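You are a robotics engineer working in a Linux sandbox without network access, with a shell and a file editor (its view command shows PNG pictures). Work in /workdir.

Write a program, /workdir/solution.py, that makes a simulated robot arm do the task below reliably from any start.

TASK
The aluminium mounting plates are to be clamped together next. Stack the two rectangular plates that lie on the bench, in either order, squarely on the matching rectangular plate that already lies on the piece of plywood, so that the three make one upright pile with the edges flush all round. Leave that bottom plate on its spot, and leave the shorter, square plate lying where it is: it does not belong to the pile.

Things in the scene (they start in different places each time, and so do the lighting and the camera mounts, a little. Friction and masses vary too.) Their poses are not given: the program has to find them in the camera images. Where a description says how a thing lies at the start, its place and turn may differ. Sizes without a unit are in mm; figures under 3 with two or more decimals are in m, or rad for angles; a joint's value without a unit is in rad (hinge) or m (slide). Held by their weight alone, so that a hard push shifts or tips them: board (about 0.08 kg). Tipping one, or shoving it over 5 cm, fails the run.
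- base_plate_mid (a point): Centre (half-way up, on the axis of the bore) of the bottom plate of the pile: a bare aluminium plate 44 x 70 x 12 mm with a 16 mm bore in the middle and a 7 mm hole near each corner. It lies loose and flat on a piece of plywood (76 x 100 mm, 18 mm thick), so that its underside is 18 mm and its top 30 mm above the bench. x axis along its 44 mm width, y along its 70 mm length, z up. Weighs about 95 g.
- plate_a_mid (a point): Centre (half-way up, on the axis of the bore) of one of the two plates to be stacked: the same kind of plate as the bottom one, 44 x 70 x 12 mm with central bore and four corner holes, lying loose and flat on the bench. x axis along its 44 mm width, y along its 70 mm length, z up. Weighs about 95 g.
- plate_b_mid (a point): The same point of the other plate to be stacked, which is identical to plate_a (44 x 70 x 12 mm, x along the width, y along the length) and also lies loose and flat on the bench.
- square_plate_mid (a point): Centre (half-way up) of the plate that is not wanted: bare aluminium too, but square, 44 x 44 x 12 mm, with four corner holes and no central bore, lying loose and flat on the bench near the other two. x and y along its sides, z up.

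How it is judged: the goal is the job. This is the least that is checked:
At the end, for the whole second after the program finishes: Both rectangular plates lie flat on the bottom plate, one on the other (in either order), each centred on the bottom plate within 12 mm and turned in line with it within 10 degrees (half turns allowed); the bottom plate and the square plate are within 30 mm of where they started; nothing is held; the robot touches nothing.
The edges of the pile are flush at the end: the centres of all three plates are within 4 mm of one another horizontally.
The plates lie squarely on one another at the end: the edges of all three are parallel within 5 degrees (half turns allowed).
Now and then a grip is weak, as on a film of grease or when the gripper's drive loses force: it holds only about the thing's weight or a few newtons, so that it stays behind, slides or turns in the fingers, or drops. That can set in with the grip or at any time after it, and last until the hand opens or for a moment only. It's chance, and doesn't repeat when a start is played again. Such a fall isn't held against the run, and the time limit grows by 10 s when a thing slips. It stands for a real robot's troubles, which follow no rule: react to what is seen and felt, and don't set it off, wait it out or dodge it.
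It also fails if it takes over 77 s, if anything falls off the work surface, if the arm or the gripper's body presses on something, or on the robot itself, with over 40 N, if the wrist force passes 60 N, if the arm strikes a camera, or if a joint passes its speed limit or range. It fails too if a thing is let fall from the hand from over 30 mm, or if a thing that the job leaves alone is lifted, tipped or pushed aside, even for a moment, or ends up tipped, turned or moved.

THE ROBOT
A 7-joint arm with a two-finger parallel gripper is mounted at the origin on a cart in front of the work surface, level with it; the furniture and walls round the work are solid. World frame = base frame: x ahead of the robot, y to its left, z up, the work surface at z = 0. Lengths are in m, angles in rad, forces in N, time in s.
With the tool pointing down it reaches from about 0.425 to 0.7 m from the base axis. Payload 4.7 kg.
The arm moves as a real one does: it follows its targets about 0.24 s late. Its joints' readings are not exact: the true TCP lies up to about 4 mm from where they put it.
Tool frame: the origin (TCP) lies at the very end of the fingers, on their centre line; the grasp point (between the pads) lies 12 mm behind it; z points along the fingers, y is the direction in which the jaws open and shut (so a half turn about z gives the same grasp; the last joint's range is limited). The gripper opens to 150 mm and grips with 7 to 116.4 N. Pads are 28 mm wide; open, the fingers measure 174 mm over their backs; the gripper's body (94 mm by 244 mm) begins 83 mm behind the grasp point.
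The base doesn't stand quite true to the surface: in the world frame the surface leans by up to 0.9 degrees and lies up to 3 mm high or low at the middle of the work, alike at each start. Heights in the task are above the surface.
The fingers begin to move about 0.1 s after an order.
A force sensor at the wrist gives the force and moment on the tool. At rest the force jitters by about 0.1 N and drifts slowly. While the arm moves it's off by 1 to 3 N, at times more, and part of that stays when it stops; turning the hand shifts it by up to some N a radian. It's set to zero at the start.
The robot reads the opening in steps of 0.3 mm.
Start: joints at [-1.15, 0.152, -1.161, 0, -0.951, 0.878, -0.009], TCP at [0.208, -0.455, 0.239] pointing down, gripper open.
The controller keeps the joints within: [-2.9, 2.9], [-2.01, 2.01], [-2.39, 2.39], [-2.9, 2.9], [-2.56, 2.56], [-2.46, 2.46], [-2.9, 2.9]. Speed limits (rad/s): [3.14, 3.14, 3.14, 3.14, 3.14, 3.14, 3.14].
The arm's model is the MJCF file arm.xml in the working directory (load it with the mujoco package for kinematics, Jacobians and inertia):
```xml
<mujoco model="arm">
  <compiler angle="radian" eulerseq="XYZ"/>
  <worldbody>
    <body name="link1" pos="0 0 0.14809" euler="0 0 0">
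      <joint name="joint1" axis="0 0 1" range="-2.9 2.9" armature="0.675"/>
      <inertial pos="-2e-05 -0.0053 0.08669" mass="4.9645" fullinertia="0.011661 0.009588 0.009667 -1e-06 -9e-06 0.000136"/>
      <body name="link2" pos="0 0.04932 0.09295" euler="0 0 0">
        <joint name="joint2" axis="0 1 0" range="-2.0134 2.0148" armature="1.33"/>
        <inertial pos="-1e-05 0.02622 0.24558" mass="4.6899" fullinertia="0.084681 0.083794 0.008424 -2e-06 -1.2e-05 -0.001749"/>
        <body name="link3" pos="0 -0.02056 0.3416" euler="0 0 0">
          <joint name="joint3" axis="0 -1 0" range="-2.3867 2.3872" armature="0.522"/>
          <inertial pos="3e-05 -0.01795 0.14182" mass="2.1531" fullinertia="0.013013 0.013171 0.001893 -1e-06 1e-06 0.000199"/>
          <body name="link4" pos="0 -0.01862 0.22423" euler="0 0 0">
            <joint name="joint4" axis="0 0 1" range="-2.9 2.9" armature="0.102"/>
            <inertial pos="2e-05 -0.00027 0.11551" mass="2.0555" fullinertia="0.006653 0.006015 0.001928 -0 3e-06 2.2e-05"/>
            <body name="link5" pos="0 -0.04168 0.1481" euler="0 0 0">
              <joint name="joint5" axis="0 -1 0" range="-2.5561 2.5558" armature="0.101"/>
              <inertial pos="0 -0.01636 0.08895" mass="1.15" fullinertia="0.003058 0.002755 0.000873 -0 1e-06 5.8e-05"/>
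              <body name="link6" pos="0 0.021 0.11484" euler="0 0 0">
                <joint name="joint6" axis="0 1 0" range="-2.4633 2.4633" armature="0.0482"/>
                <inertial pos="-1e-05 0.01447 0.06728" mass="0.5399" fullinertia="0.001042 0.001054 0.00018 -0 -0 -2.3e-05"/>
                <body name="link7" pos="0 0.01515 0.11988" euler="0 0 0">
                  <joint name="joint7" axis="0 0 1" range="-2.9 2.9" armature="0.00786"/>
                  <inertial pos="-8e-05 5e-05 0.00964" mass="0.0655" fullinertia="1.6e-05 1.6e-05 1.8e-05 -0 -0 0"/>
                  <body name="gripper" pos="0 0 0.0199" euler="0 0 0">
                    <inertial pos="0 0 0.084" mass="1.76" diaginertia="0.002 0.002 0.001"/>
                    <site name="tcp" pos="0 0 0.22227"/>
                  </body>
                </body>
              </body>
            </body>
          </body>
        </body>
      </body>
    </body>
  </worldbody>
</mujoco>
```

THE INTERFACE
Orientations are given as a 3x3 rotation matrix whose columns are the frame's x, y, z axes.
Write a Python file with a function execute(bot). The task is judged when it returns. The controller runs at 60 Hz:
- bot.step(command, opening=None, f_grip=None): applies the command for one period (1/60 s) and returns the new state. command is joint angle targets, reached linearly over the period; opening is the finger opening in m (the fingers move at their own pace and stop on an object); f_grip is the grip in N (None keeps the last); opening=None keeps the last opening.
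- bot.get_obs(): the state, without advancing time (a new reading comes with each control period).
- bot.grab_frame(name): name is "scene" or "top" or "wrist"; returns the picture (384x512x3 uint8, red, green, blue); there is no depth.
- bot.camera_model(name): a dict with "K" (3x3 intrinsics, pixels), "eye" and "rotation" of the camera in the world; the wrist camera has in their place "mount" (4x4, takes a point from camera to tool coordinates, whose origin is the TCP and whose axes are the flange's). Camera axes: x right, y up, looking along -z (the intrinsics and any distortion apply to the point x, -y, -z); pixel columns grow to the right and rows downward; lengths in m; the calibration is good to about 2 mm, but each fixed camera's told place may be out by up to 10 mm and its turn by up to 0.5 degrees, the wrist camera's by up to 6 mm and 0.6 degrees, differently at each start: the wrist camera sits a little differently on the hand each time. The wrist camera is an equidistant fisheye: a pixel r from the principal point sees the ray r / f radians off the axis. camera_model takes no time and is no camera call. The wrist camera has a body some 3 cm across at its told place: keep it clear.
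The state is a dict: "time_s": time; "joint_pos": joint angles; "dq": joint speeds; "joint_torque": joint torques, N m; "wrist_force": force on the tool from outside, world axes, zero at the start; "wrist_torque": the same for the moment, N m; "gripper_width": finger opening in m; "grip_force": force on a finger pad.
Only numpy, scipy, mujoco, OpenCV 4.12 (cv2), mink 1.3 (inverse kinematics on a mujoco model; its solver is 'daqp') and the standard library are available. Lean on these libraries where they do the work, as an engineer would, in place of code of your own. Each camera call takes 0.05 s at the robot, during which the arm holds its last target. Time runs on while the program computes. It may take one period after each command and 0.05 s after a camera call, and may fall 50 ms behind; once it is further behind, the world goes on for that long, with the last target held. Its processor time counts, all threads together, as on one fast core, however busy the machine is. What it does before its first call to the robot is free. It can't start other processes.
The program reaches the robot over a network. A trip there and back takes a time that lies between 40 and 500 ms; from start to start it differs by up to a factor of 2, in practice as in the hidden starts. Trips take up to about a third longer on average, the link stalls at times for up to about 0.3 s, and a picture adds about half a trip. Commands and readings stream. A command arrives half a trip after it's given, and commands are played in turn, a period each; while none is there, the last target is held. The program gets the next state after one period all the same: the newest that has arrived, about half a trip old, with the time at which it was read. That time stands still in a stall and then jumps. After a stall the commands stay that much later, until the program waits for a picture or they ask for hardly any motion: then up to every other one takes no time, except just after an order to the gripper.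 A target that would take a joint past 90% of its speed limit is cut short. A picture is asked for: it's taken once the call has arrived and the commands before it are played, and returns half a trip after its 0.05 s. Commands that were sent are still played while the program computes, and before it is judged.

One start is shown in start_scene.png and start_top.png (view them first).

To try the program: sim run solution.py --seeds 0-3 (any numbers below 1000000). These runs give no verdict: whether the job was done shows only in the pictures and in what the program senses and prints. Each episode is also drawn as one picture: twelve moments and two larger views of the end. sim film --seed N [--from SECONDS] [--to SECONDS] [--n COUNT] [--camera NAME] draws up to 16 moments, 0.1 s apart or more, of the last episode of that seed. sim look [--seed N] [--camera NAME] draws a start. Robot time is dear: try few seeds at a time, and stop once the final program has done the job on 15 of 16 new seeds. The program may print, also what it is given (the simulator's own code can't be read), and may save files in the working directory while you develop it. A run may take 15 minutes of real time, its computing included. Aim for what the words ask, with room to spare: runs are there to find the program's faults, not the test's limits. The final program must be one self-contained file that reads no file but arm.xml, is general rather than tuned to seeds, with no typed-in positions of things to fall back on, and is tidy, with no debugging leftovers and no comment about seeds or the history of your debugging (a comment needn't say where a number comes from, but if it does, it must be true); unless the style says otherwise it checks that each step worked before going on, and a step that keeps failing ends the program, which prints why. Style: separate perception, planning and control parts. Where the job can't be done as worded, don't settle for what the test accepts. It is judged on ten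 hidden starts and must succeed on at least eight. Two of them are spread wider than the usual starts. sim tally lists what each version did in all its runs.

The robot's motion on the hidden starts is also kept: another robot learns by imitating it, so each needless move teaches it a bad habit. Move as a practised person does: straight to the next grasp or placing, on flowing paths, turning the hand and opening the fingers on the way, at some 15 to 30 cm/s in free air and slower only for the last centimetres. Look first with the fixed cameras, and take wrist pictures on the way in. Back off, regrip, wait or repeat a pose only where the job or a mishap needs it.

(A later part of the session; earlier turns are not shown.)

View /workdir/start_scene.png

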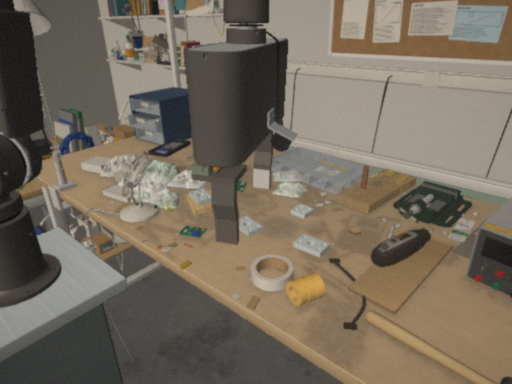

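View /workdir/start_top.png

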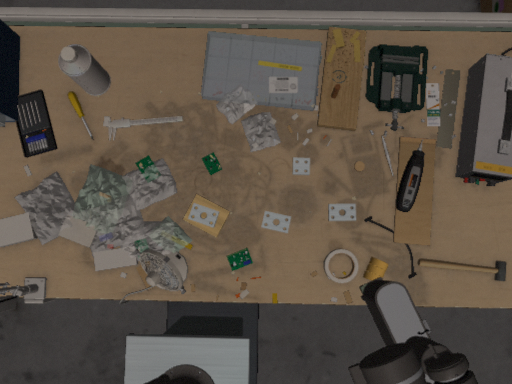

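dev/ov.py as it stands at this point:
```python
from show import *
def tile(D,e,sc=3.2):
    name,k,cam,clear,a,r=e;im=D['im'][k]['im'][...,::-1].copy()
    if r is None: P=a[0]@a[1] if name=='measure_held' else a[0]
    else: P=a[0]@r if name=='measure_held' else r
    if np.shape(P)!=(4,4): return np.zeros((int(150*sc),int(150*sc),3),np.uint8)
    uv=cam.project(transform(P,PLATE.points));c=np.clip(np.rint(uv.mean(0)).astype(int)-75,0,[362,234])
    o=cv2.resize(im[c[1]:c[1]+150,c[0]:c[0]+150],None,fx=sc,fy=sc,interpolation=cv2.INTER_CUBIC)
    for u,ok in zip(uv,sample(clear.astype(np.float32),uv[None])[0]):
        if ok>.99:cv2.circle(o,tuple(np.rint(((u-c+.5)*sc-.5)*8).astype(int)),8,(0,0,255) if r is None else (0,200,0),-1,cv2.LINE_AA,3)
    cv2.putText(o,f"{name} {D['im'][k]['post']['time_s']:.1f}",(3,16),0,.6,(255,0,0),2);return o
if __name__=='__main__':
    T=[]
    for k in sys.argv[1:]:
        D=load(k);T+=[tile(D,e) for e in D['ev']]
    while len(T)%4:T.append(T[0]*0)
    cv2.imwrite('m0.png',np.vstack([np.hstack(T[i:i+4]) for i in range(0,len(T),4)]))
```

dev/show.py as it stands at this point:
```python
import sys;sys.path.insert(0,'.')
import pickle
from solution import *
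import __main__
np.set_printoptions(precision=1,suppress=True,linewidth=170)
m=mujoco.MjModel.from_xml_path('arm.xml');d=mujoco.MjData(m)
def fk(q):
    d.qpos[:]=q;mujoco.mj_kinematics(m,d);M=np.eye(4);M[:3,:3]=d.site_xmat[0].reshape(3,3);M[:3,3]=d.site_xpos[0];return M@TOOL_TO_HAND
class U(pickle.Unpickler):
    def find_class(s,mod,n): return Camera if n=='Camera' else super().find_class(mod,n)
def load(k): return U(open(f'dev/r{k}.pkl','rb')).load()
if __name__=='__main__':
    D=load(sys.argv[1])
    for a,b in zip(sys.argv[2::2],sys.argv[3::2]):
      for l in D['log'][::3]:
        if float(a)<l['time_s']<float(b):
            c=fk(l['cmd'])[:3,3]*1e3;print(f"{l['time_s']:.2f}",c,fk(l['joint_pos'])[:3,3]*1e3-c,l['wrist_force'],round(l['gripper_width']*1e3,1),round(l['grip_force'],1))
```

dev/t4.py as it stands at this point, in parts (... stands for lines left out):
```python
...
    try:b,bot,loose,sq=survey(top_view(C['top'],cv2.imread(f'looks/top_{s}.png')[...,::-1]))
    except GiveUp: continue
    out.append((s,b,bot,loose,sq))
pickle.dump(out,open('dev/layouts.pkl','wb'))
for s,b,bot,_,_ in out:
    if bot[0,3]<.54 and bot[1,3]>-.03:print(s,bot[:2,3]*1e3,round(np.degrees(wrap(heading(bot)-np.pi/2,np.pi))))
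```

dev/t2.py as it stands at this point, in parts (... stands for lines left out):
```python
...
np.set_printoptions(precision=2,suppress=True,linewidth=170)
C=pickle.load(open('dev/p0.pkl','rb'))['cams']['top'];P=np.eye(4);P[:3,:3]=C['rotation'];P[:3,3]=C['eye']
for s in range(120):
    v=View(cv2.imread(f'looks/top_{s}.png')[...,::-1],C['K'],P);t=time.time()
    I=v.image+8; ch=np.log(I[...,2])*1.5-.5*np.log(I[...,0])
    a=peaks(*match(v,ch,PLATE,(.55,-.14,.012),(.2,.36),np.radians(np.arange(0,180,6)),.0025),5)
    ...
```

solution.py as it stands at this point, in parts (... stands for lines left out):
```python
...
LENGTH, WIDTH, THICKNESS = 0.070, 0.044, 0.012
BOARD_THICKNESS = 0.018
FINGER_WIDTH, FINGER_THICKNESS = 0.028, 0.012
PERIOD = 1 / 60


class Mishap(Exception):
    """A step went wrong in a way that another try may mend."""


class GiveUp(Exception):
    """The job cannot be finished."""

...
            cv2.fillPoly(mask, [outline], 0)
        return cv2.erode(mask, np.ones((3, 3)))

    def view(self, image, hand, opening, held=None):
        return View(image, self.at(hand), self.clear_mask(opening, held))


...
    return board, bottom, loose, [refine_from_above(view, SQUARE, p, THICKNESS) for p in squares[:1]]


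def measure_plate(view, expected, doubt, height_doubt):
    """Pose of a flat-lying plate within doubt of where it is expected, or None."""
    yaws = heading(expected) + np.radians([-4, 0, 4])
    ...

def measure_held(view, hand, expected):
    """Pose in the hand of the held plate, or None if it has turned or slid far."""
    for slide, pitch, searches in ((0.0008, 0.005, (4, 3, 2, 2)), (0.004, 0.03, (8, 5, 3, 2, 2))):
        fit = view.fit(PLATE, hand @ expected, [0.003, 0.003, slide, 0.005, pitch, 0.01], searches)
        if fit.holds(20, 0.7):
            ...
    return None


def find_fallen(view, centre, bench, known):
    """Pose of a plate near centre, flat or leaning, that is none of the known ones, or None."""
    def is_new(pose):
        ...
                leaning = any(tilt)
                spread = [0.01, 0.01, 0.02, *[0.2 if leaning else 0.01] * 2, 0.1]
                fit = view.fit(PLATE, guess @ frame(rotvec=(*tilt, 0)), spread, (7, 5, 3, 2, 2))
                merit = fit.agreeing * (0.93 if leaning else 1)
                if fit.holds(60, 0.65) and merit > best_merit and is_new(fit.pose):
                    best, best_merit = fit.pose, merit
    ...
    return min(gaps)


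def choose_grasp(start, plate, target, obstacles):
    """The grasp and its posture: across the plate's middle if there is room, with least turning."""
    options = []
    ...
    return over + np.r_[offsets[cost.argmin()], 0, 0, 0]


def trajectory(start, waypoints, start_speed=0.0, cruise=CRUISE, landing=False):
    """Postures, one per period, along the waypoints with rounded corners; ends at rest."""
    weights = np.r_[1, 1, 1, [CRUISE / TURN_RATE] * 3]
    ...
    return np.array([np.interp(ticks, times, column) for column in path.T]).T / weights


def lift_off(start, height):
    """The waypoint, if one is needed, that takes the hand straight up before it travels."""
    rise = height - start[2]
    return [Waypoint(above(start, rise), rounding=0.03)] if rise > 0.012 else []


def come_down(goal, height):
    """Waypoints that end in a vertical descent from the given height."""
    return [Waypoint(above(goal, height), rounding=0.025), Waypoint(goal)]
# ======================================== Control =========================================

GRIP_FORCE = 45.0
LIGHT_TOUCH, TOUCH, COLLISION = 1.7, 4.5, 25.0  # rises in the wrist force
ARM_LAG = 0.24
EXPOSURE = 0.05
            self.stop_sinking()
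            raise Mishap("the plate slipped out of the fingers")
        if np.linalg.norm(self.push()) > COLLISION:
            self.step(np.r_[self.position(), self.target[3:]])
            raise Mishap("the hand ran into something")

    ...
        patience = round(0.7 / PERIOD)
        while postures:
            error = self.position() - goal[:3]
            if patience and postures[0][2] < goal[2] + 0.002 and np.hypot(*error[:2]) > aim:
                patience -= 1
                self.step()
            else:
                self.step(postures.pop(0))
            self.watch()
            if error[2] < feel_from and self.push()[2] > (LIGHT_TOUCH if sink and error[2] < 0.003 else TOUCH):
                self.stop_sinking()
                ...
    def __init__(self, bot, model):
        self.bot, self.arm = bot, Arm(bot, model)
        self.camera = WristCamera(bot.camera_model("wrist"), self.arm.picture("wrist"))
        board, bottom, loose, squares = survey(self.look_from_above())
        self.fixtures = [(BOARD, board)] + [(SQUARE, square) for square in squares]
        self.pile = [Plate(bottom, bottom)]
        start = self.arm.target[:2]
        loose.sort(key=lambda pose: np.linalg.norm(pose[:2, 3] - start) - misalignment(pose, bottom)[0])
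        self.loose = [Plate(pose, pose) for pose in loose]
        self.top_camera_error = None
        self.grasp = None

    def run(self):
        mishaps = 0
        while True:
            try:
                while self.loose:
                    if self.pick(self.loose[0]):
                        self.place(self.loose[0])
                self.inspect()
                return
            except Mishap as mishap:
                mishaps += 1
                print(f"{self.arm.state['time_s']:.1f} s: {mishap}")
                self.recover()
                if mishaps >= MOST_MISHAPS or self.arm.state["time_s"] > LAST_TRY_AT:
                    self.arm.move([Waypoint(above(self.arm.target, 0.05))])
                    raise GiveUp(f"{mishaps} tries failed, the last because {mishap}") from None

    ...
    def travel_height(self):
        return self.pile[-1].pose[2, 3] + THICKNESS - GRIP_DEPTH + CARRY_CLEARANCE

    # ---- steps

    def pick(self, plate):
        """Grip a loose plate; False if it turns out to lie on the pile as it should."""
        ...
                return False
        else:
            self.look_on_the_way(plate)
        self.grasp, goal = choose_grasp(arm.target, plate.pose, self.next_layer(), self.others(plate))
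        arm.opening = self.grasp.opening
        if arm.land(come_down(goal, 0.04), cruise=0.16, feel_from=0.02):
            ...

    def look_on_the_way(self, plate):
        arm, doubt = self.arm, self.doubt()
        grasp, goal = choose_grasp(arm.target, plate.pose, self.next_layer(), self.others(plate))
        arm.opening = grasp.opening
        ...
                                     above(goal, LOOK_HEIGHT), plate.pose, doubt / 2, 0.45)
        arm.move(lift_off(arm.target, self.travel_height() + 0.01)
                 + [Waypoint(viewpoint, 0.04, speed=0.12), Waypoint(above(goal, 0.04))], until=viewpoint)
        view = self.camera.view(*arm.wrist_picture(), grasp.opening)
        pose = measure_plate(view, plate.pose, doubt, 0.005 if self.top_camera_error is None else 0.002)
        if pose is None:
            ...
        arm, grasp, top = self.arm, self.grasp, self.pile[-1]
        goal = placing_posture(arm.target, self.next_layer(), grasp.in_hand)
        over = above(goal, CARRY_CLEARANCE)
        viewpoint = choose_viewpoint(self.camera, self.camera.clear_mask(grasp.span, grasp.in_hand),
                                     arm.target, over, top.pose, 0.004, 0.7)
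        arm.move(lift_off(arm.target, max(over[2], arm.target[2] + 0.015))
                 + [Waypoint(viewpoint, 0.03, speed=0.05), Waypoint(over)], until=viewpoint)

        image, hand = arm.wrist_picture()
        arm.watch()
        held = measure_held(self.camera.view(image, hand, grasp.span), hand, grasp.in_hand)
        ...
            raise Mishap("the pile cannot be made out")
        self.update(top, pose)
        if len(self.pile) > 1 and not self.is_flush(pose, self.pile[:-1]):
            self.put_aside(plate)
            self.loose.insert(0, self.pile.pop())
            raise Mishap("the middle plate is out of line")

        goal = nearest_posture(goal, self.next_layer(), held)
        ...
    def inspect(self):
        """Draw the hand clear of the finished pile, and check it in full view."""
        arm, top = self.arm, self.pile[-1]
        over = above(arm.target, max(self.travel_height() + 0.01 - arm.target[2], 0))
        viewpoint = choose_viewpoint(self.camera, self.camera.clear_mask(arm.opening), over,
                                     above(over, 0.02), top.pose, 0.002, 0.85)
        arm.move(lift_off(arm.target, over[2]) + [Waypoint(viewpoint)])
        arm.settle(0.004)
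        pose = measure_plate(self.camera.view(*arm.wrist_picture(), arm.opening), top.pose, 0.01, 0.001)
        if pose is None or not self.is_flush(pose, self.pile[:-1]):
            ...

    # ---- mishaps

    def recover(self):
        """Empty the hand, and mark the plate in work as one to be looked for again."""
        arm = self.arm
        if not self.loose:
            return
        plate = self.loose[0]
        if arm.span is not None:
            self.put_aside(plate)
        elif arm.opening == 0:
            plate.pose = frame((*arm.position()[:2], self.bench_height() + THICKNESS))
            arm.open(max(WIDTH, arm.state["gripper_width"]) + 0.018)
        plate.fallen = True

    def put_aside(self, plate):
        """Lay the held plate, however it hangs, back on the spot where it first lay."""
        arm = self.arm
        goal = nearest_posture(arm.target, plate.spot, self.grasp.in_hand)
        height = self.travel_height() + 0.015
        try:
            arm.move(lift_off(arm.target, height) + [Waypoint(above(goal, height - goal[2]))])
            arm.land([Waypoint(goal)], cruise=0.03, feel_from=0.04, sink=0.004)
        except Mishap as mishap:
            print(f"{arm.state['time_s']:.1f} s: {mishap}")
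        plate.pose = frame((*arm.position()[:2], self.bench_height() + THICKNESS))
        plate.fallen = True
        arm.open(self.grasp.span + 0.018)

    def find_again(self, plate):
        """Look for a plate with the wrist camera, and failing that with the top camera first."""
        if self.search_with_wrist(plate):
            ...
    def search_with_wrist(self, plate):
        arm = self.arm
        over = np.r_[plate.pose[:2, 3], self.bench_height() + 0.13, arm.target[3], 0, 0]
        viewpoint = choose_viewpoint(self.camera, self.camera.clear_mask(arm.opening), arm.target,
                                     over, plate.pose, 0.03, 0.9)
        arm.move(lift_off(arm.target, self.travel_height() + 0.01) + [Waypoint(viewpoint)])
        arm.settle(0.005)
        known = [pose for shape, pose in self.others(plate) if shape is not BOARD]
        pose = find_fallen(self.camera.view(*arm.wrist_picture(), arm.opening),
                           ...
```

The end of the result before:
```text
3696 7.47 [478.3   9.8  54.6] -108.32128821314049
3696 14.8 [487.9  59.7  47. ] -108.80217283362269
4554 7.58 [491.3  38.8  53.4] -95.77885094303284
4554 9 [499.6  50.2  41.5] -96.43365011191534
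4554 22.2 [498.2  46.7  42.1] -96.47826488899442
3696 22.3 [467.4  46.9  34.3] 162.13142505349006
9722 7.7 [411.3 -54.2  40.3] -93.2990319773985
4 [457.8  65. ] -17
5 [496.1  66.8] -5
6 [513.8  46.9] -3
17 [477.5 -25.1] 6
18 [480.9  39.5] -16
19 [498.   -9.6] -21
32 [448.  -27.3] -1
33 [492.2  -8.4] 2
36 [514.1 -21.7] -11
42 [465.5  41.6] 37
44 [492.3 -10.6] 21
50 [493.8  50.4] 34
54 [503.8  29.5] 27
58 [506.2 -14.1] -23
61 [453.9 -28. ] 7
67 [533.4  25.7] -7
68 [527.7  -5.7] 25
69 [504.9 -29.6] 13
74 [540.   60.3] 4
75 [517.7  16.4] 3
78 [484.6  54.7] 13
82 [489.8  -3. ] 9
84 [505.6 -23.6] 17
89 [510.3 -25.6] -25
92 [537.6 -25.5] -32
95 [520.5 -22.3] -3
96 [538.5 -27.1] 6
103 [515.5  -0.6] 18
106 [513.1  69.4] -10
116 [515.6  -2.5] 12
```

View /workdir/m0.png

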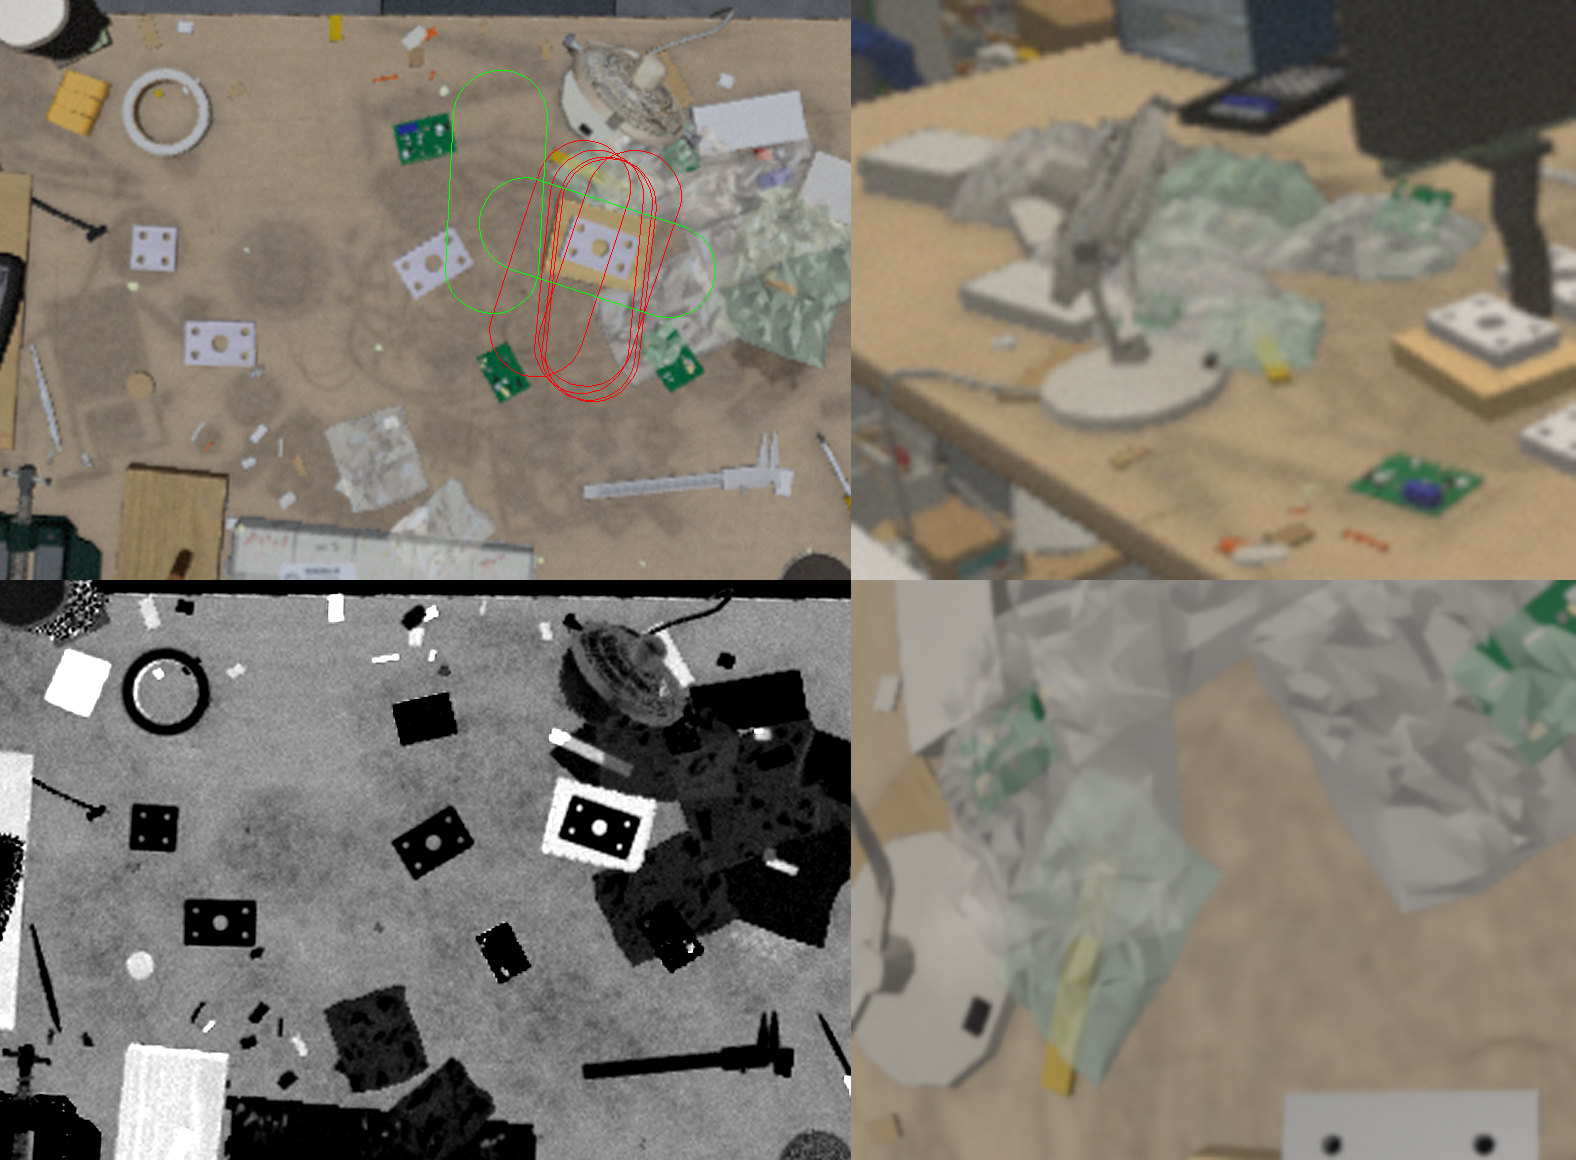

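```bash
cd /workdir; cat > dev/t5.py <<'E'
from ov import *
T=[]
for k in(4554,3696):
  D=load(k)
  for e in D['ev']:
    if e[0]=='measure_held' or e[0]=='find_fallen' and e[5] is not None and len(T)<3:
        if e[0]=='find_fallen': e=e[:4]+((e[5],),e[5])
        T.append(tile(D,e))
while len(T)%4:T.append(T[0]*0)
cv2.imwrite('m0.png',np.vstack([np.hstack(T[i:i+4]) for i in range(0,len(T),4)]))
# lamp top by triangulation
P=pickle.load(open('dev/p1.pkl','rb'));c=P['cams']['scene'];uv=np.array([90+(1160-851)/4.833,120+100/4.833]);K=c['K']
r=c['rotation']@(np.r_[(uv-K[:2,2])/K[0,0],1]*(1,-1,-1))
for x in(.35,.376):print((c['eye']+r*(x-c['eye'][0])/r[0])*1e3)
E
python dev/t5.py
```

View /workdir/m0.png

```text
[350.   19.5 184.1]
[376.   63.4 168.1]
```

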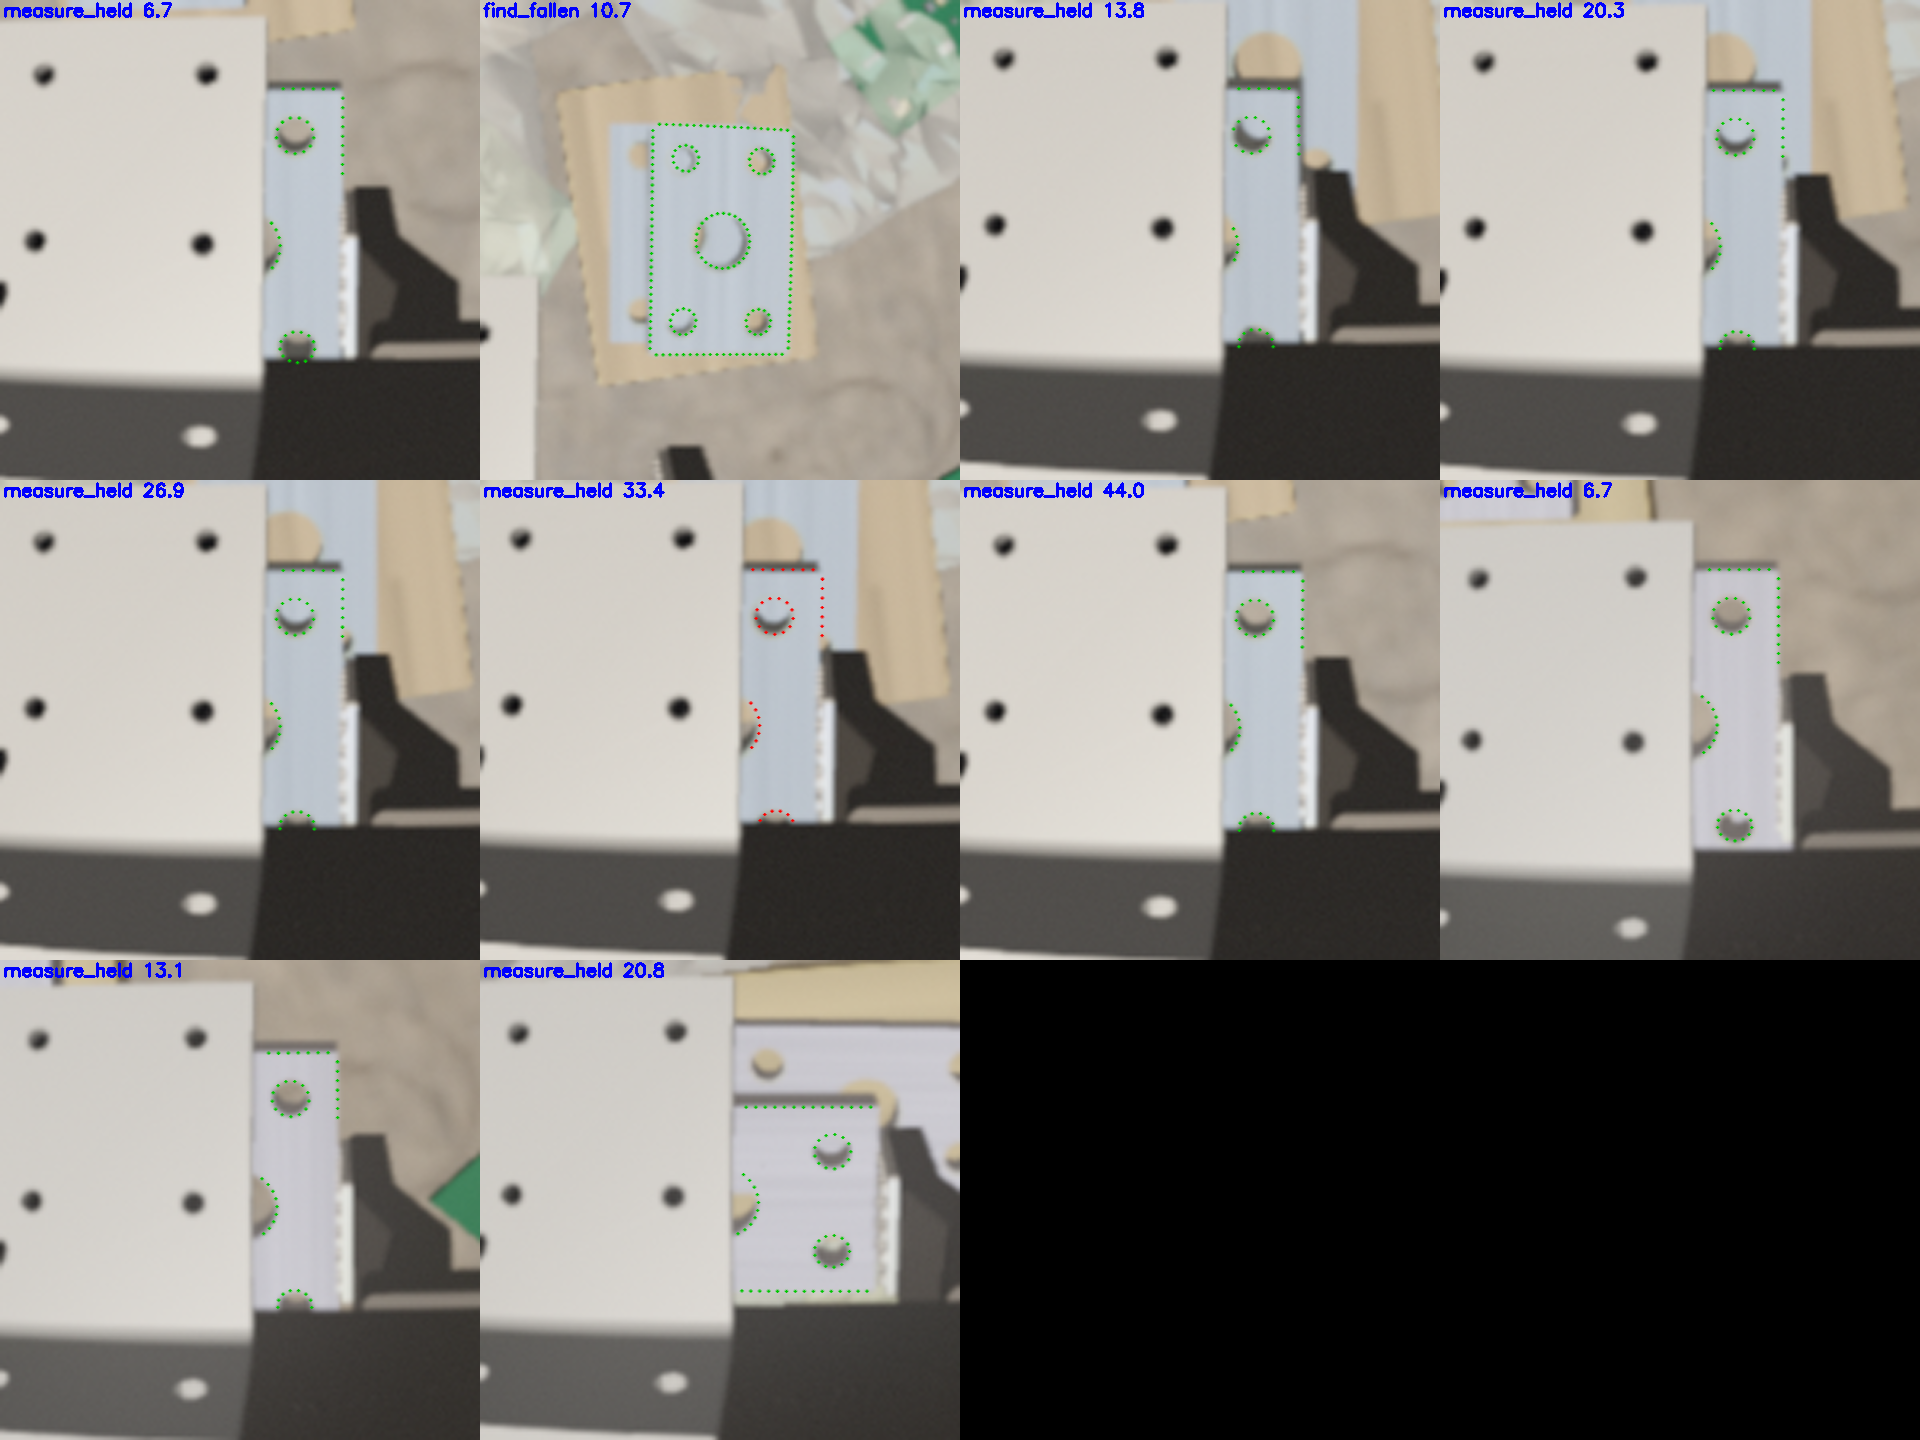

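```bash
cd /workdir; cat > dev/edlib.py <<'E'
s=open('solution.py').read()
def rep(a,b):
    global s
    assert s.count(a)==1,(s.count(a),a)
    s=s.replace(a,b)
def block(start,end,new):
    global s
    i=s.index(start);j=s.index(end,i);s=s[:i]+new+s[j:]
def save(): open('solution.py','w').write(s)
E
cat > dev/ed2.py <<'E'
from edlib import *
rep("PERIOD = 1 / 60\n","BODY_HALF_SIZE, BODY_HEIGHT = np.array([0.047, 0.122]), 0.095  # its underside above the tips\nINNER_REACH = 0.425\nPERIOD = 1 / 60\n")
rep('''class GiveUp(''','''class Blocked(Mishap):
    """Something stood in the hand's way."""


class GiveUp(''')
rep('''def measure_plate(''','''def find_clutter(view):
    """Points on the bulky things that stand between the robot and the work, and may be tall."""
    cell = 0.007
    grid = np.stack(np.broadcast_arrays(np.arange(0.28, 0.7, cell)[:, None],
                                        np.arange(-0.45, 0.45, cell), BODY_HEIGHT), axis=-1)
    warmth = sample(cv2.blur(view.wood, (3, 3)), view.camera.project(grid))
    covered = (warmth < 0.68 * np.percentile(warmth, 65)).astype(np.uint8)
    bulky = cv2.morphologyEx(covered, cv2.MORPH_OPEN, cv2.getStructuringElement(cv2.MORPH_ELLIPSE, (9, 9)),
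                             borderValue=0)
    return grid[(bulky > 0) & (np.linalg.norm(grid[..., :2], axis=-1) < INNER_REACH)]


def measure_plate(''')
block("    for slide, pitch, searches in","def find_fallen",'''    firm = view.fit(PLATE, hand @ expected, [0.003, 0.003, 0.001, 0.005, 0.005, 0.01])
    slid = view.fit(PLATE, hand @ expected, [0.005, 0.003, 0.004, 0.005, 0.02, 0.01], (8, 5, 3, 2, 2))
    fit = slid if slid.agreeing > 1.1 * firm.agreeing else firm
    return level(np.linalg.inv(hand) @ fit.pose) if fit.holds(18, 0.55) else None


''')
rep("(0.93 if leaning else 1)","(0.85 if leaning else 1)")
block("def choose_grasp(","def trajectory",'''def intrusion(postures, clutter):
    """For each posture, how deep the gripper's body, with a margin, reaches over the clutter."""
    postures = np.atleast_2d(postures)
    dx, dy = clutter[:, 0] - postures[:, :1], clutter[:, 1] - postures[:, 1:2]
    cos, sin = np.cos(postures[:, 3:4]), np.sin(postures[:, 3:4])
    half = BODY_HALF_SIZE + 0.012
    under = (abs(cos * dx + sin * dy) < half[0]) & (abs(cos * dy - sin * dx) < half[1])
    return (under * (INNER_REACH - np.linalg.norm(clutter[:, :2], axis=1))).max(axis=1, initial=0)


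def choose_grasp(start, plate, target, obstacles, clutter, shunned):
    """A grasp and its posture: across the plate's middle with little turning, where there is room.

    The plate is gripped end to end if that keeps the body off the clutter or the fingers off the
    neighbours, or if the span across it is shunned for having been blocked.
    """
    options = []
    for yaw, span, shifts, penalty in ((0, WIDTH, (0, -0.012, 0.012), 0), (np.pi / 2, LENGTH, (0,), 3)):
        for shift in shifts:
            in_hand = frame((shift, 0, GRIP_DEPTH), (0, 0, yaw))
            for posture in hand_postures(plate, in_hand):
                placing = placing_posture(posture, target, in_hand)
                cost = (penalty + 20 * (span == shunned) + 150 * abs(shift) + turning(start, posture)
                        + turning(posture, placing) + 200 * intrusion([posture, placing], clutter).sum())
                for play in (0.012, 0.009, 0.007, 0.005):
                    gap = finger_clearance(posture, span + 2 * play, obstacles)
                    tightness = 200 * (0.012 - play) + 500 * max(0.009 - gap, 0) + 30 * (gap < 0.002)
                    options.append((cost + tightness, Grasp(in_hand, span, span + 2 * play), posture))
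    return min(options, key=lambda option: option[0])[1:]


def choose_viewpoint(camera, mask, clutter, start, over, plate, doubt, share):
    """The posture, level with over and least out of the way, that shows a share of the plate."""
    offsets = box(np.linspace(-0.1, 0.1, 21), np.linspace(-0.1, 0.1, 21), [0])
    postures = over + np.pad(offsets, ((0, 0), (0, 3)))
    errors = doubt * np.array([(1, 0, 0), (-1, 0, 0), (0, 1, 0), (0, -1, 0)])
    points = transform(plate, PLATE.points[::5] + errors[:, None])
    pixels = camera.at(pose_of(over)).project(points.reshape(-1, 3) - offsets[:, None])
    shown = sample(mask, pixels).reshape(len(offsets), len(errors), -1).mean(2).min(1)
    way = (np.linalg.norm(postures[:, :3] - start[:3], axis=1)
           + np.linalg.norm(postures[:, :3] - plate[:3, 3], axis=1) + 0.15 * np.linalg.norm(offsets, axis=1))
    cost = way - 0.02 * shown + np.maximum(share - shown, 0) + 6 * intrusion(postures, clutter)
    return postures[cost.argmin()]


''')
block("def lift_off(","def come_down",'''def set_out(start, height, end, clutter):
    """Waypoints on the way to end: straight up to a height, and turning clear of the clutter."""
    waypoints = []
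    if height - start[2] > 0.012:
        start = above(start, height - start[2])
        waypoints.append(Waypoint(start, rounding=0.03))
    middles = np.tile((start + end) / 2, (3, 1))
    middles[1:, 3] = start[3], end[3]
    depths = [intrusion(np.r_[np.linspace(start, middle, 9), np.linspace(middle, end, 9)], clutter).max()
              for middle in middles]
    if min(depths) < depths[0] - 0.005:
        waypoints.append(Waypoint(middles[np.argmin(depths)], rounding=0.05))
    return waypoints


''')
rep("1.7, 4.5, 25.0","1.7, 4.5, 14.0")
block("            self.step(np.r_[self.position(), self.target[3:]])","    def wait(",'''            self.back_off()
            raise Blocked("the hand ran into something")

    def stop_sinking(self):
        self.step(above(self.target, max(self.position()[2] - self.target[2], 0)))
        self.speed = 0.0

    def back_off(self):
        """Stop pressing, and go back to where the hand was a moment ago."""
        earlier = posture_of(self.hand(self.history[0]["joint_pos"]), self.target[3])
        self.step(posture_of(self.hand(), self.target[3]))
        for posture in trajectory(self.target, [Waypoint(above(earlier, 0.005))]):
            self.step(posture)
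        self.wait(lambda: False, 2 * ARM_LAG)

''')
block("    def move(","    def land(",'''    def move(self, waypoints, until=None, opening=None, clear_at=0.0):
        """Follow the waypoints; with until, break off as the lagging hand passes that posture.

        The fingers go to a new opening once their tips are above clear_at.
        """
        postures = trajectory(self.target, waypoints, self.speed)
        if until is not None:
            passing = np.linalg.norm((postures - until)[:, :4], axis=1).argmin()
            postures = postures[:passing + round(0.8 * ARM_LAG / PERIOD)]
        for posture in postures:
            if opening is not None and self.position()[2] > clear_at:
                self.opening = opening
            self.step(posture)
            self.watch()

''')
rep('''            if patience and postures[0][2] < goal[2] + 0.002 and np.hypot(*error[:2]) > aim:
                patience -= 1
                self.step()
            else:
                self.step(postures.pop(0))
''','''            astray = np.hypot(*error[:2]) - aim if postures[0][2] < goal[2] + 0.002 else 0
            if astray > 0 and patience:
                patience -= 1
                self.step()
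            elif astray > 0.003:
                self.back_off()
                raise Blocked("something keeps the hand off the spot")
            else:
                self.step(postures.pop(0))
''')
rep('''        board, bottom, loose, squares = survey(self.look_from_above())
''','''        view = self.look_from_above()
        board, bottom, loose, squares = survey(view)
        self.clutter = find_clutter(view)
''')
rep('''        self.grasp = None

''','''        self.grasp = None
        self.shunned = None  # span of the last grasp that was blocked

''')
rep('''                self.recover()
''','''                if isinstance(mishap, Blocked) and self.grasp:
                    self.shunned = self.grasp.span
                self.recover()
''')
rep('''    # ---- steps
''','''    def plan_grasp(self, plate):
        return choose_grasp(self.arm.target, plate.pose, self.next_layer(), self.others(plate),
                            self.clutter, self.shunned)

    def plan_view(self, over, plate, doubt, share, opening, held=None):
        mask = self.camera.clear_mask(opening, held)
        return choose_viewpoint(self.camera, mask, self.clutter, self.arm.target, over, plate.pose, doubt, share)

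    def way_to(self, end, rise=0.01):
        return set_out(self.arm.target, self.travel_height() + rise, end, self.clutter)

    # ---- steps
''')
rep("self.grasp, goal = choose_grasp(arm.target, plate.pose, self.next_layer(), self.others(plate))","self.grasp, goal = self.plan_grasp(plate)")
block("        grasp, goal = choose_grasp(arm.target","        view = self.camera.view(*arm.wrist_picture(), grasp.opening)",'''        grasp, goal = self.plan_grasp(plate)
        viewpoint = self.plan_view(above(goal, LOOK_HEIGHT), plate, doubt / 2, 0.45, grasp.opening)
        arm.move(self.way_to(viewpoint) + [Waypoint(viewpoint, 0.04, speed=0.12), Waypoint(above(goal, 0.04))],
                 until=viewpoint, opening=grasp.opening, clear_at=self.pile[-1].pose[2, 3] + 0.005)
''')
block("        viewpoint = choose_viewpoint(self.camera, self.camera.clear_mask(grasp.span","\n        image, hand",'''        viewpoint = self.plan_view(over, top, 0.004, 0.65, grasp.span, grasp.in_hand)
        arm.move(self.way_to(viewpoint, rise=0) + [Waypoint(viewpoint, 0.03, speed=0.05), Waypoint(over)],
                 until=viewpoint)
''')
block("        over = above(arm.target, max(","        arm.settle(0.004)",'''        viewpoint = self.plan_view(np.r_[arm.target[:2], self.travel_height() + 0.03, arm.target[3:]],
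                                   top, 0.002, 0.8, arm.opening)
        arm.move(self.way_to(viewpoint) + [Waypoint(viewpoint)])
''')
rep('''            self.put_aside(plate)
            self.loose.insert(0, self.pile.pop())
''','''            self.recover()
            self.loose.insert(0, self.pile.pop())
''')
block("    def recover(","    def find_again",'''    def recover(self):
        """Empty the hand, and mark the plate in work as one to be looked for again."""
        arm, plate = self.arm, self.loose[0]
        if arm.span is not None:
            self.put_aside(plate)
        if arm.opening == 0:
            plate.pose = frame((*arm.position()[:2], self.bench_height() + THICKNESS))
            arm.open(self.grasp.opening)
        plate.fallen = True

    def put_aside(self, plate):
        """Lower the held plate, however it hangs, onto the spot where it first lay."""
        arm = self.arm
        goal = nearest_posture(arm.target, plate.spot, self.grasp.in_hand)
        over = above(goal, self.travel_height() + 0.015 - goal[2])
        try:
            arm.move(self.way_to(over, rise=0.015) + [Waypoint(over)])
            arm.land([Waypoint(goal)], cruise=0.04, feel_from=0.04, sink=0.004)
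        except Blocked as mishap:
            raise GiveUp(f"the plate cannot be put aside: {mishap}") from None
        except Mishap as mishap:
            print(f"{arm.state['time_s']:.1f} s: {mishap}")

''')
block("        viewpoint = choose_viewpoint(self.camera, self.camera.clear_mask(arm.opening), arm.target,","        arm.settle(0.005)",'''        viewpoint = self.plan_view(over, plate, 0.03, 0.9, arm.opening)
        arm.move(self.way_to(viewpoint) + [Waypoint(viewpoint)])
''')
rep('''        self.arm.move([Waypoint(above(self.arm.target, 0.05))])''','''        self.arm.move([Waypoint(above(self.arm.target, 0.05))])''')
rep('''                self.inspect()
                return
''','''                return self.inspect()
''')
rep('''        arm, plate = self.arm, self.loose[0]
''','''        if not self.loose:
            return
        arm, plate = self.arm, self.loose[0]
''')
save()
E
PYTHONPATH=dev python dev/ed2.py; cat > dev/t6.py <<'E'
from show import *
import time
P=pickle.load(open('dev/p1.pkl','rb'));C=P['cams'];cam=WristCamera(C['wrist'],P['im'][1]['im'])
lamp=np.array([[.378,.085,0],[.37,.065,0],[.36,.11,0],[.35,.04,0]])
def gap(ps):
    g=9
    for p in ps:
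        if p[2]+.095>.18: continue
        l=transform(np.linalg.inv(pose_of(p)),lamp)[:,:2];e=abs(l)-BODY_HALF_SIZE;g=min(g,np.where((e<0).all(1),e.max(1),np.linalg.norm(np.maximum(e,0),axis=1)).min())
    return g
n=0;tiles=[]
for s,b,bot,loose,sq in pickle.load(open('dev/layouts.pkl','rb')):
    im=cv2.imread(f'looks/top_{s}.png');v=top_view(C['top'],im[...,::-1]);cl=find_clutter(v)
    if s<24:
        for u in v.camera.project(cl):im[int(u[1]),int(u[0])]=0,0,255
        tiles.append(im[170:320,100:400])
    cur=np.r_[.208,-.455,.239,2.,0,0];loose.sort(key=lambda p:np.linalg.norm(p[:2,3]-cur[:2])-misalignment(p,bot)[0]);o=[];G=9;top=bot
    for i,p in enumerate(loose):
        obs=[(BOARD,b),(PLATE,bot)]+[(PLATE,x) for x in loose[i+1:]]+[(SQUARE,x) for x in sq];t=time.time()
        tgt=raised(top,.012);g,goal=choose_grasp(cur,p,tgt,obs,cl,None);h=top[2,3]+.023
        vp=choose_viewpoint(cam,cam.clear_mask(g.opening),cl,cur,above(goal,.085),p,.004 if i else .0125,.45)
        w=set_out(cur,h+.01,vp,cl);T=trajectory(cur,w+[Waypoint(vp,.04,.12)]+come_down(goal,.04));t=time.time()-t;G=min(G,gap(T[::3]))
        pg=placing_posture(goal,tgt,g.in_hand);vp=choose_viewpoint(cam,cam.clear_mask(g.span,g.in_hand),cl,goal,above(pg,.02),top,.004,.65)
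        w2=set_out(goal,h,vp,cl);T=trajectory(goal,w2+[Waypoint(vp,.03,.05)]+come_down(pg,.016));G=min(G,gap(T[::3]))
        o.append(f"span {g.span*1e3:.0f} play {(g.opening-g.span)*500:.0f} sh {g.in_hand[0,3]*1e3:.0f} gap {min(99,finger_clearance(goal,g.opening,obs)*1e3):.0f} wp{len(w)}{len(w2)} view{(vp-pg)[:2]*1e3}");cur=pg;top=tgt
    vp=choose_viewpoint(cam,cam.clear_mask(g.opening),cl,cur,above(cur,.062),top,.002,.8);G=min(G,gap(trajectory(cur,set_out(cur,top[2,3]+.033,vp,cl)+[Waypoint(vp)])[::3]))
    if G<.04 or any('span 70' in x or 'play 12 sh 0' not in x for x in o):print(s,len(cl),f'lamp {G*1e3:.0f}',*o,sep=' | ')
print(t)
cv2.imwrite('m0.png',np.vstack([np.hstack(tiles[i:i+5]) for i in range(0,20,5)]))
E
python dev/t6.py
```

View /workdir/m0.png

```text
1 | 234 | lamp 35 | span 44 play 12 sh 0 gap 83 wp01 view[ 10. -80.] | span 44 play 12 sh 0 gap 99 wp21 view[  0. -80.]
2 | 274 | lamp 124 | span 70 play 12 sh 0 gap 93 wp01 view[ -50. -100.] | span 70 play 12 sh 0 gap 99 wp11 view[-50. -90.]
4 | 323 | lamp 27 | span 70 play 12 sh 0 gap 58 wp01 view[ -20. -100.] | span 70 play 12 sh 0 gap 56 wp22 view[ -20. -100.]
5 | 138 | lamp 71 | span 70 play 12 sh 0 gap 70 wp01 view[ -10. -100.] | span 70 play 12 sh 0 gap 66 wp11 view[ -10. -100.]
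6 | 236 | lamp 79 | span 70 play 12 sh 0 gap 19 wp01 view[ -20. -100.] | span 70 play 12 sh 0 gap 55 wp11 view[ -10. -100.]
11 | 335 | lamp 35 | span 70 play 12 sh 0 gap 54 wp01 view[ -30. -100.] | span 70 play 12 sh 0 gap 31 wp11 view[ -30. -100.]
14 | 349 | lamp 103 | span 44 play 12 sh -12 gap 69 wp01 view[-50. -90.] | span 44 play 12 sh 0 gap 53 wp11 view[  0. -50.]
17 | 79 | lamp 18 | span 44 play 12 sh 0 gap 60 wp01 view[  0. -80.] | span 44 play 12 sh 0 gap 35 wp11 view[-10. -50.]
18 | 284 | lamp 61 | span 70 play 12 sh 0 gap 75 wp01 view[ -30. -100.] | span 70 play 12 sh 0 gap 84 wp22 view[ -30. -100.]
19 | 291 | lamp 83 | span 70 play 12 sh 0 gap 67 wp01 view[ -40. -100.] | span 70 play 12 sh 0 gap 8 wp11 view[-50. -70.]
30 | 247 | lamp 54 | span 70 play 12 sh 0 gap 42 wp01 view[ -30. -100.] | span 44 play 12 sh -12 gap 69 wp11 view[ 20. -80.]
32 | 307 | lamp 20 | span 70 play 12 sh 0 gap 99 wp01 view[   0. -100.] | span 70 play 12 sh 0 gap 82 wp21 view[-30. -90.]
33 | 375 | lamp 60 | span 70 play 12 sh 0 gap 37 wp01 view[   0. -100.] | span 70 play 12 sh 0 gap 28 wp21 view[ -10. -100.]
36 | 246 | lamp 42 | span 70 play 12 sh 0 gap 30 wp01 view[ -30. -100.] | span 44 play 12 sh -12 gap 58 wp11 view[ 10. -80.]
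42 | 345 | lamp 34 | span 44 play 12 sh -12 gap 30 wp01 view[-20. -60.] | span 44 play 12 sh -12 gap 37 wp11 view[ 10. -50.]
50 | 287 | lamp 17 | span 70 play 12 sh 0 gap 82 wp01 view[  30. -100.] | span 70 play 12 sh 0 gap 99 wp21 view[  30. -100.]
52 | 306 | lamp 79 | span 70 play 12 sh 0 gap 33 wp01 view[ -40. -100.] | span 70 play 12 sh 0 gap 49 wp11 view[-40. -90.]
54 | 291 | lamp 46 | span 44 play 12 sh -12 gap 48 wp01 view[-20. -70.] | span 44 play 12 sh -12 gap 81 wp11 view[-10. -60.]
58 | 241 | lamp 107 | span 70 play 12 sh 0 gap 95 wp01 view[ -40. -100.] | span 70 play 12 sh 0 gap 99 wp11 view[-40. -90.]
61 | 296 | lamp 13 | span 70 play 12 sh 0 gap 39 wp01 view[  10. -100.] | span 70 play 12 sh 0 gap 99 wp11 view[  10. -100.]
66 | 116 | lamp 145 | span 44 play 12 sh 0 gap 99 wp01 view[ 10. -80.] | span 44 play 9 sh 0 gap 11 wp11 view[-30. -30.]
67 | 96 | lamp 31 | span 70 play 12 sh 0 gap 37 wp01 view[ -10. -100.] | span 44 play 12 sh 0 gap 99 wp11 view[-40. -70.]
71 | 195 | lamp 103 | span 44 play 12 sh 0 gap 22 wp01 view[-40. -60.] | span 70 play 12 sh 0 gap 99 wp11 view[-30. -80.]
74 | 301 | lamp 99 | span 70 play 12 sh 0 gap 89 wp01 view[ -10. -100.] | span 70 play 12 sh 0 gap 90 wp11 view[  10. -100.]
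75 | 299 | lamp 72 | span 70 play 12 sh 0 gap 33 wp01 view[   0. -100.] | span 70 play 12 sh 0 gap 40 wp11 view[-20. -80.]
78 | 354 | lamp 3 | span 70 play 12 sh 0 gap 99 wp01 view[  20. -100.] | span 70 play 12 sh 0 gap 99 wp22 view[  20. -100.]
80 | 349 | lamp 38 | span 44 play 12 sh 0 gap 99 wp01 view[  0. -70.] | span 70 play 12 sh 0 gap 67 wp11 view[  60. -100.]
82 | 268 | lamp 43 | span 70 play 12 sh 0 gap 43 wp01 view[ -10. -100.] | span 70 play 12 sh 0 gap 33 wp21 view[   0. -100.]
85 | 270 | lamp 46 | span 44 play 12 sh 0 gap 80 wp01 view[  0. -80.] | span 44 play 12 sh -12 gap 80 wp22 view[-40. -30.]
89 | 317 | lamp 116 | span 70 play 12 sh 0 gap 92 wp01 view[ -50. -100.] | span 70 play 12 sh 0 gap 99 wp11 view[ -40. -100.]
95 | 273 | lamp 54 | span 44 play 12 sh -12 gap 99 wp01 view[-10. -80.] | span 44 play 12 sh -12 gap 81 wp11 view[ 30. -70.]
98 | 313 | lamp 66 | span 44 play 9 sh 0 gap 9 wp01 view[-40. -70.] | span 44 play 12 sh 0 gap 56 wp11 view[ 20. -70.]
102 | 313 | lamp 78 | span 70 play 12 sh 0 gap 81 wp01 view[ -20. -100.] | span 70 play 12 sh 0 gap 82 wp11 view[ -20. -100.]
103 | 364 | lamp 49 | span 44 play 12 sh 0 gap 99 wp01 view[  0. -80.] | span 70 play 12 sh 0 gap 53 wp11 view[  40. -100.]
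106 | 321 | lamp 87 | span 70 play 12 sh 0 gap 37 wp01 view[ -20. -100.] | span 70 play 12 sh 0 gap 99 wp11 view[ -20. -100.]
109 | 385 | lamp 21 | span 70 play 12 sh 0 gap 81 wp01 view[ -30. -100.] | span 70 play 12 sh 0 gap 99 wp11 view[-40. -80.]
113 | 233 | lamp 49 | span 44 play 12 sh 0 gap 64 wp01 view[ 40. -80.] | span 44 play 7 sh 0 gap 9 wp21 view[-10. -50.]
114 | 215 | lamp 119 | span 44 play 12 sh 0 gap 69 wp01 view[ 10. -80.] | span 70 play 12 sh 0 gap 72 wp11 view[   0. -100.]
116 | 191 | lamp 35 | span 44 play 12 sh 0 gap 54 wp01 view[  0. -80.] | span 44 play 12 sh 0 gap 40 wp11 view[  0. -50.]
0.011696338653564453
```

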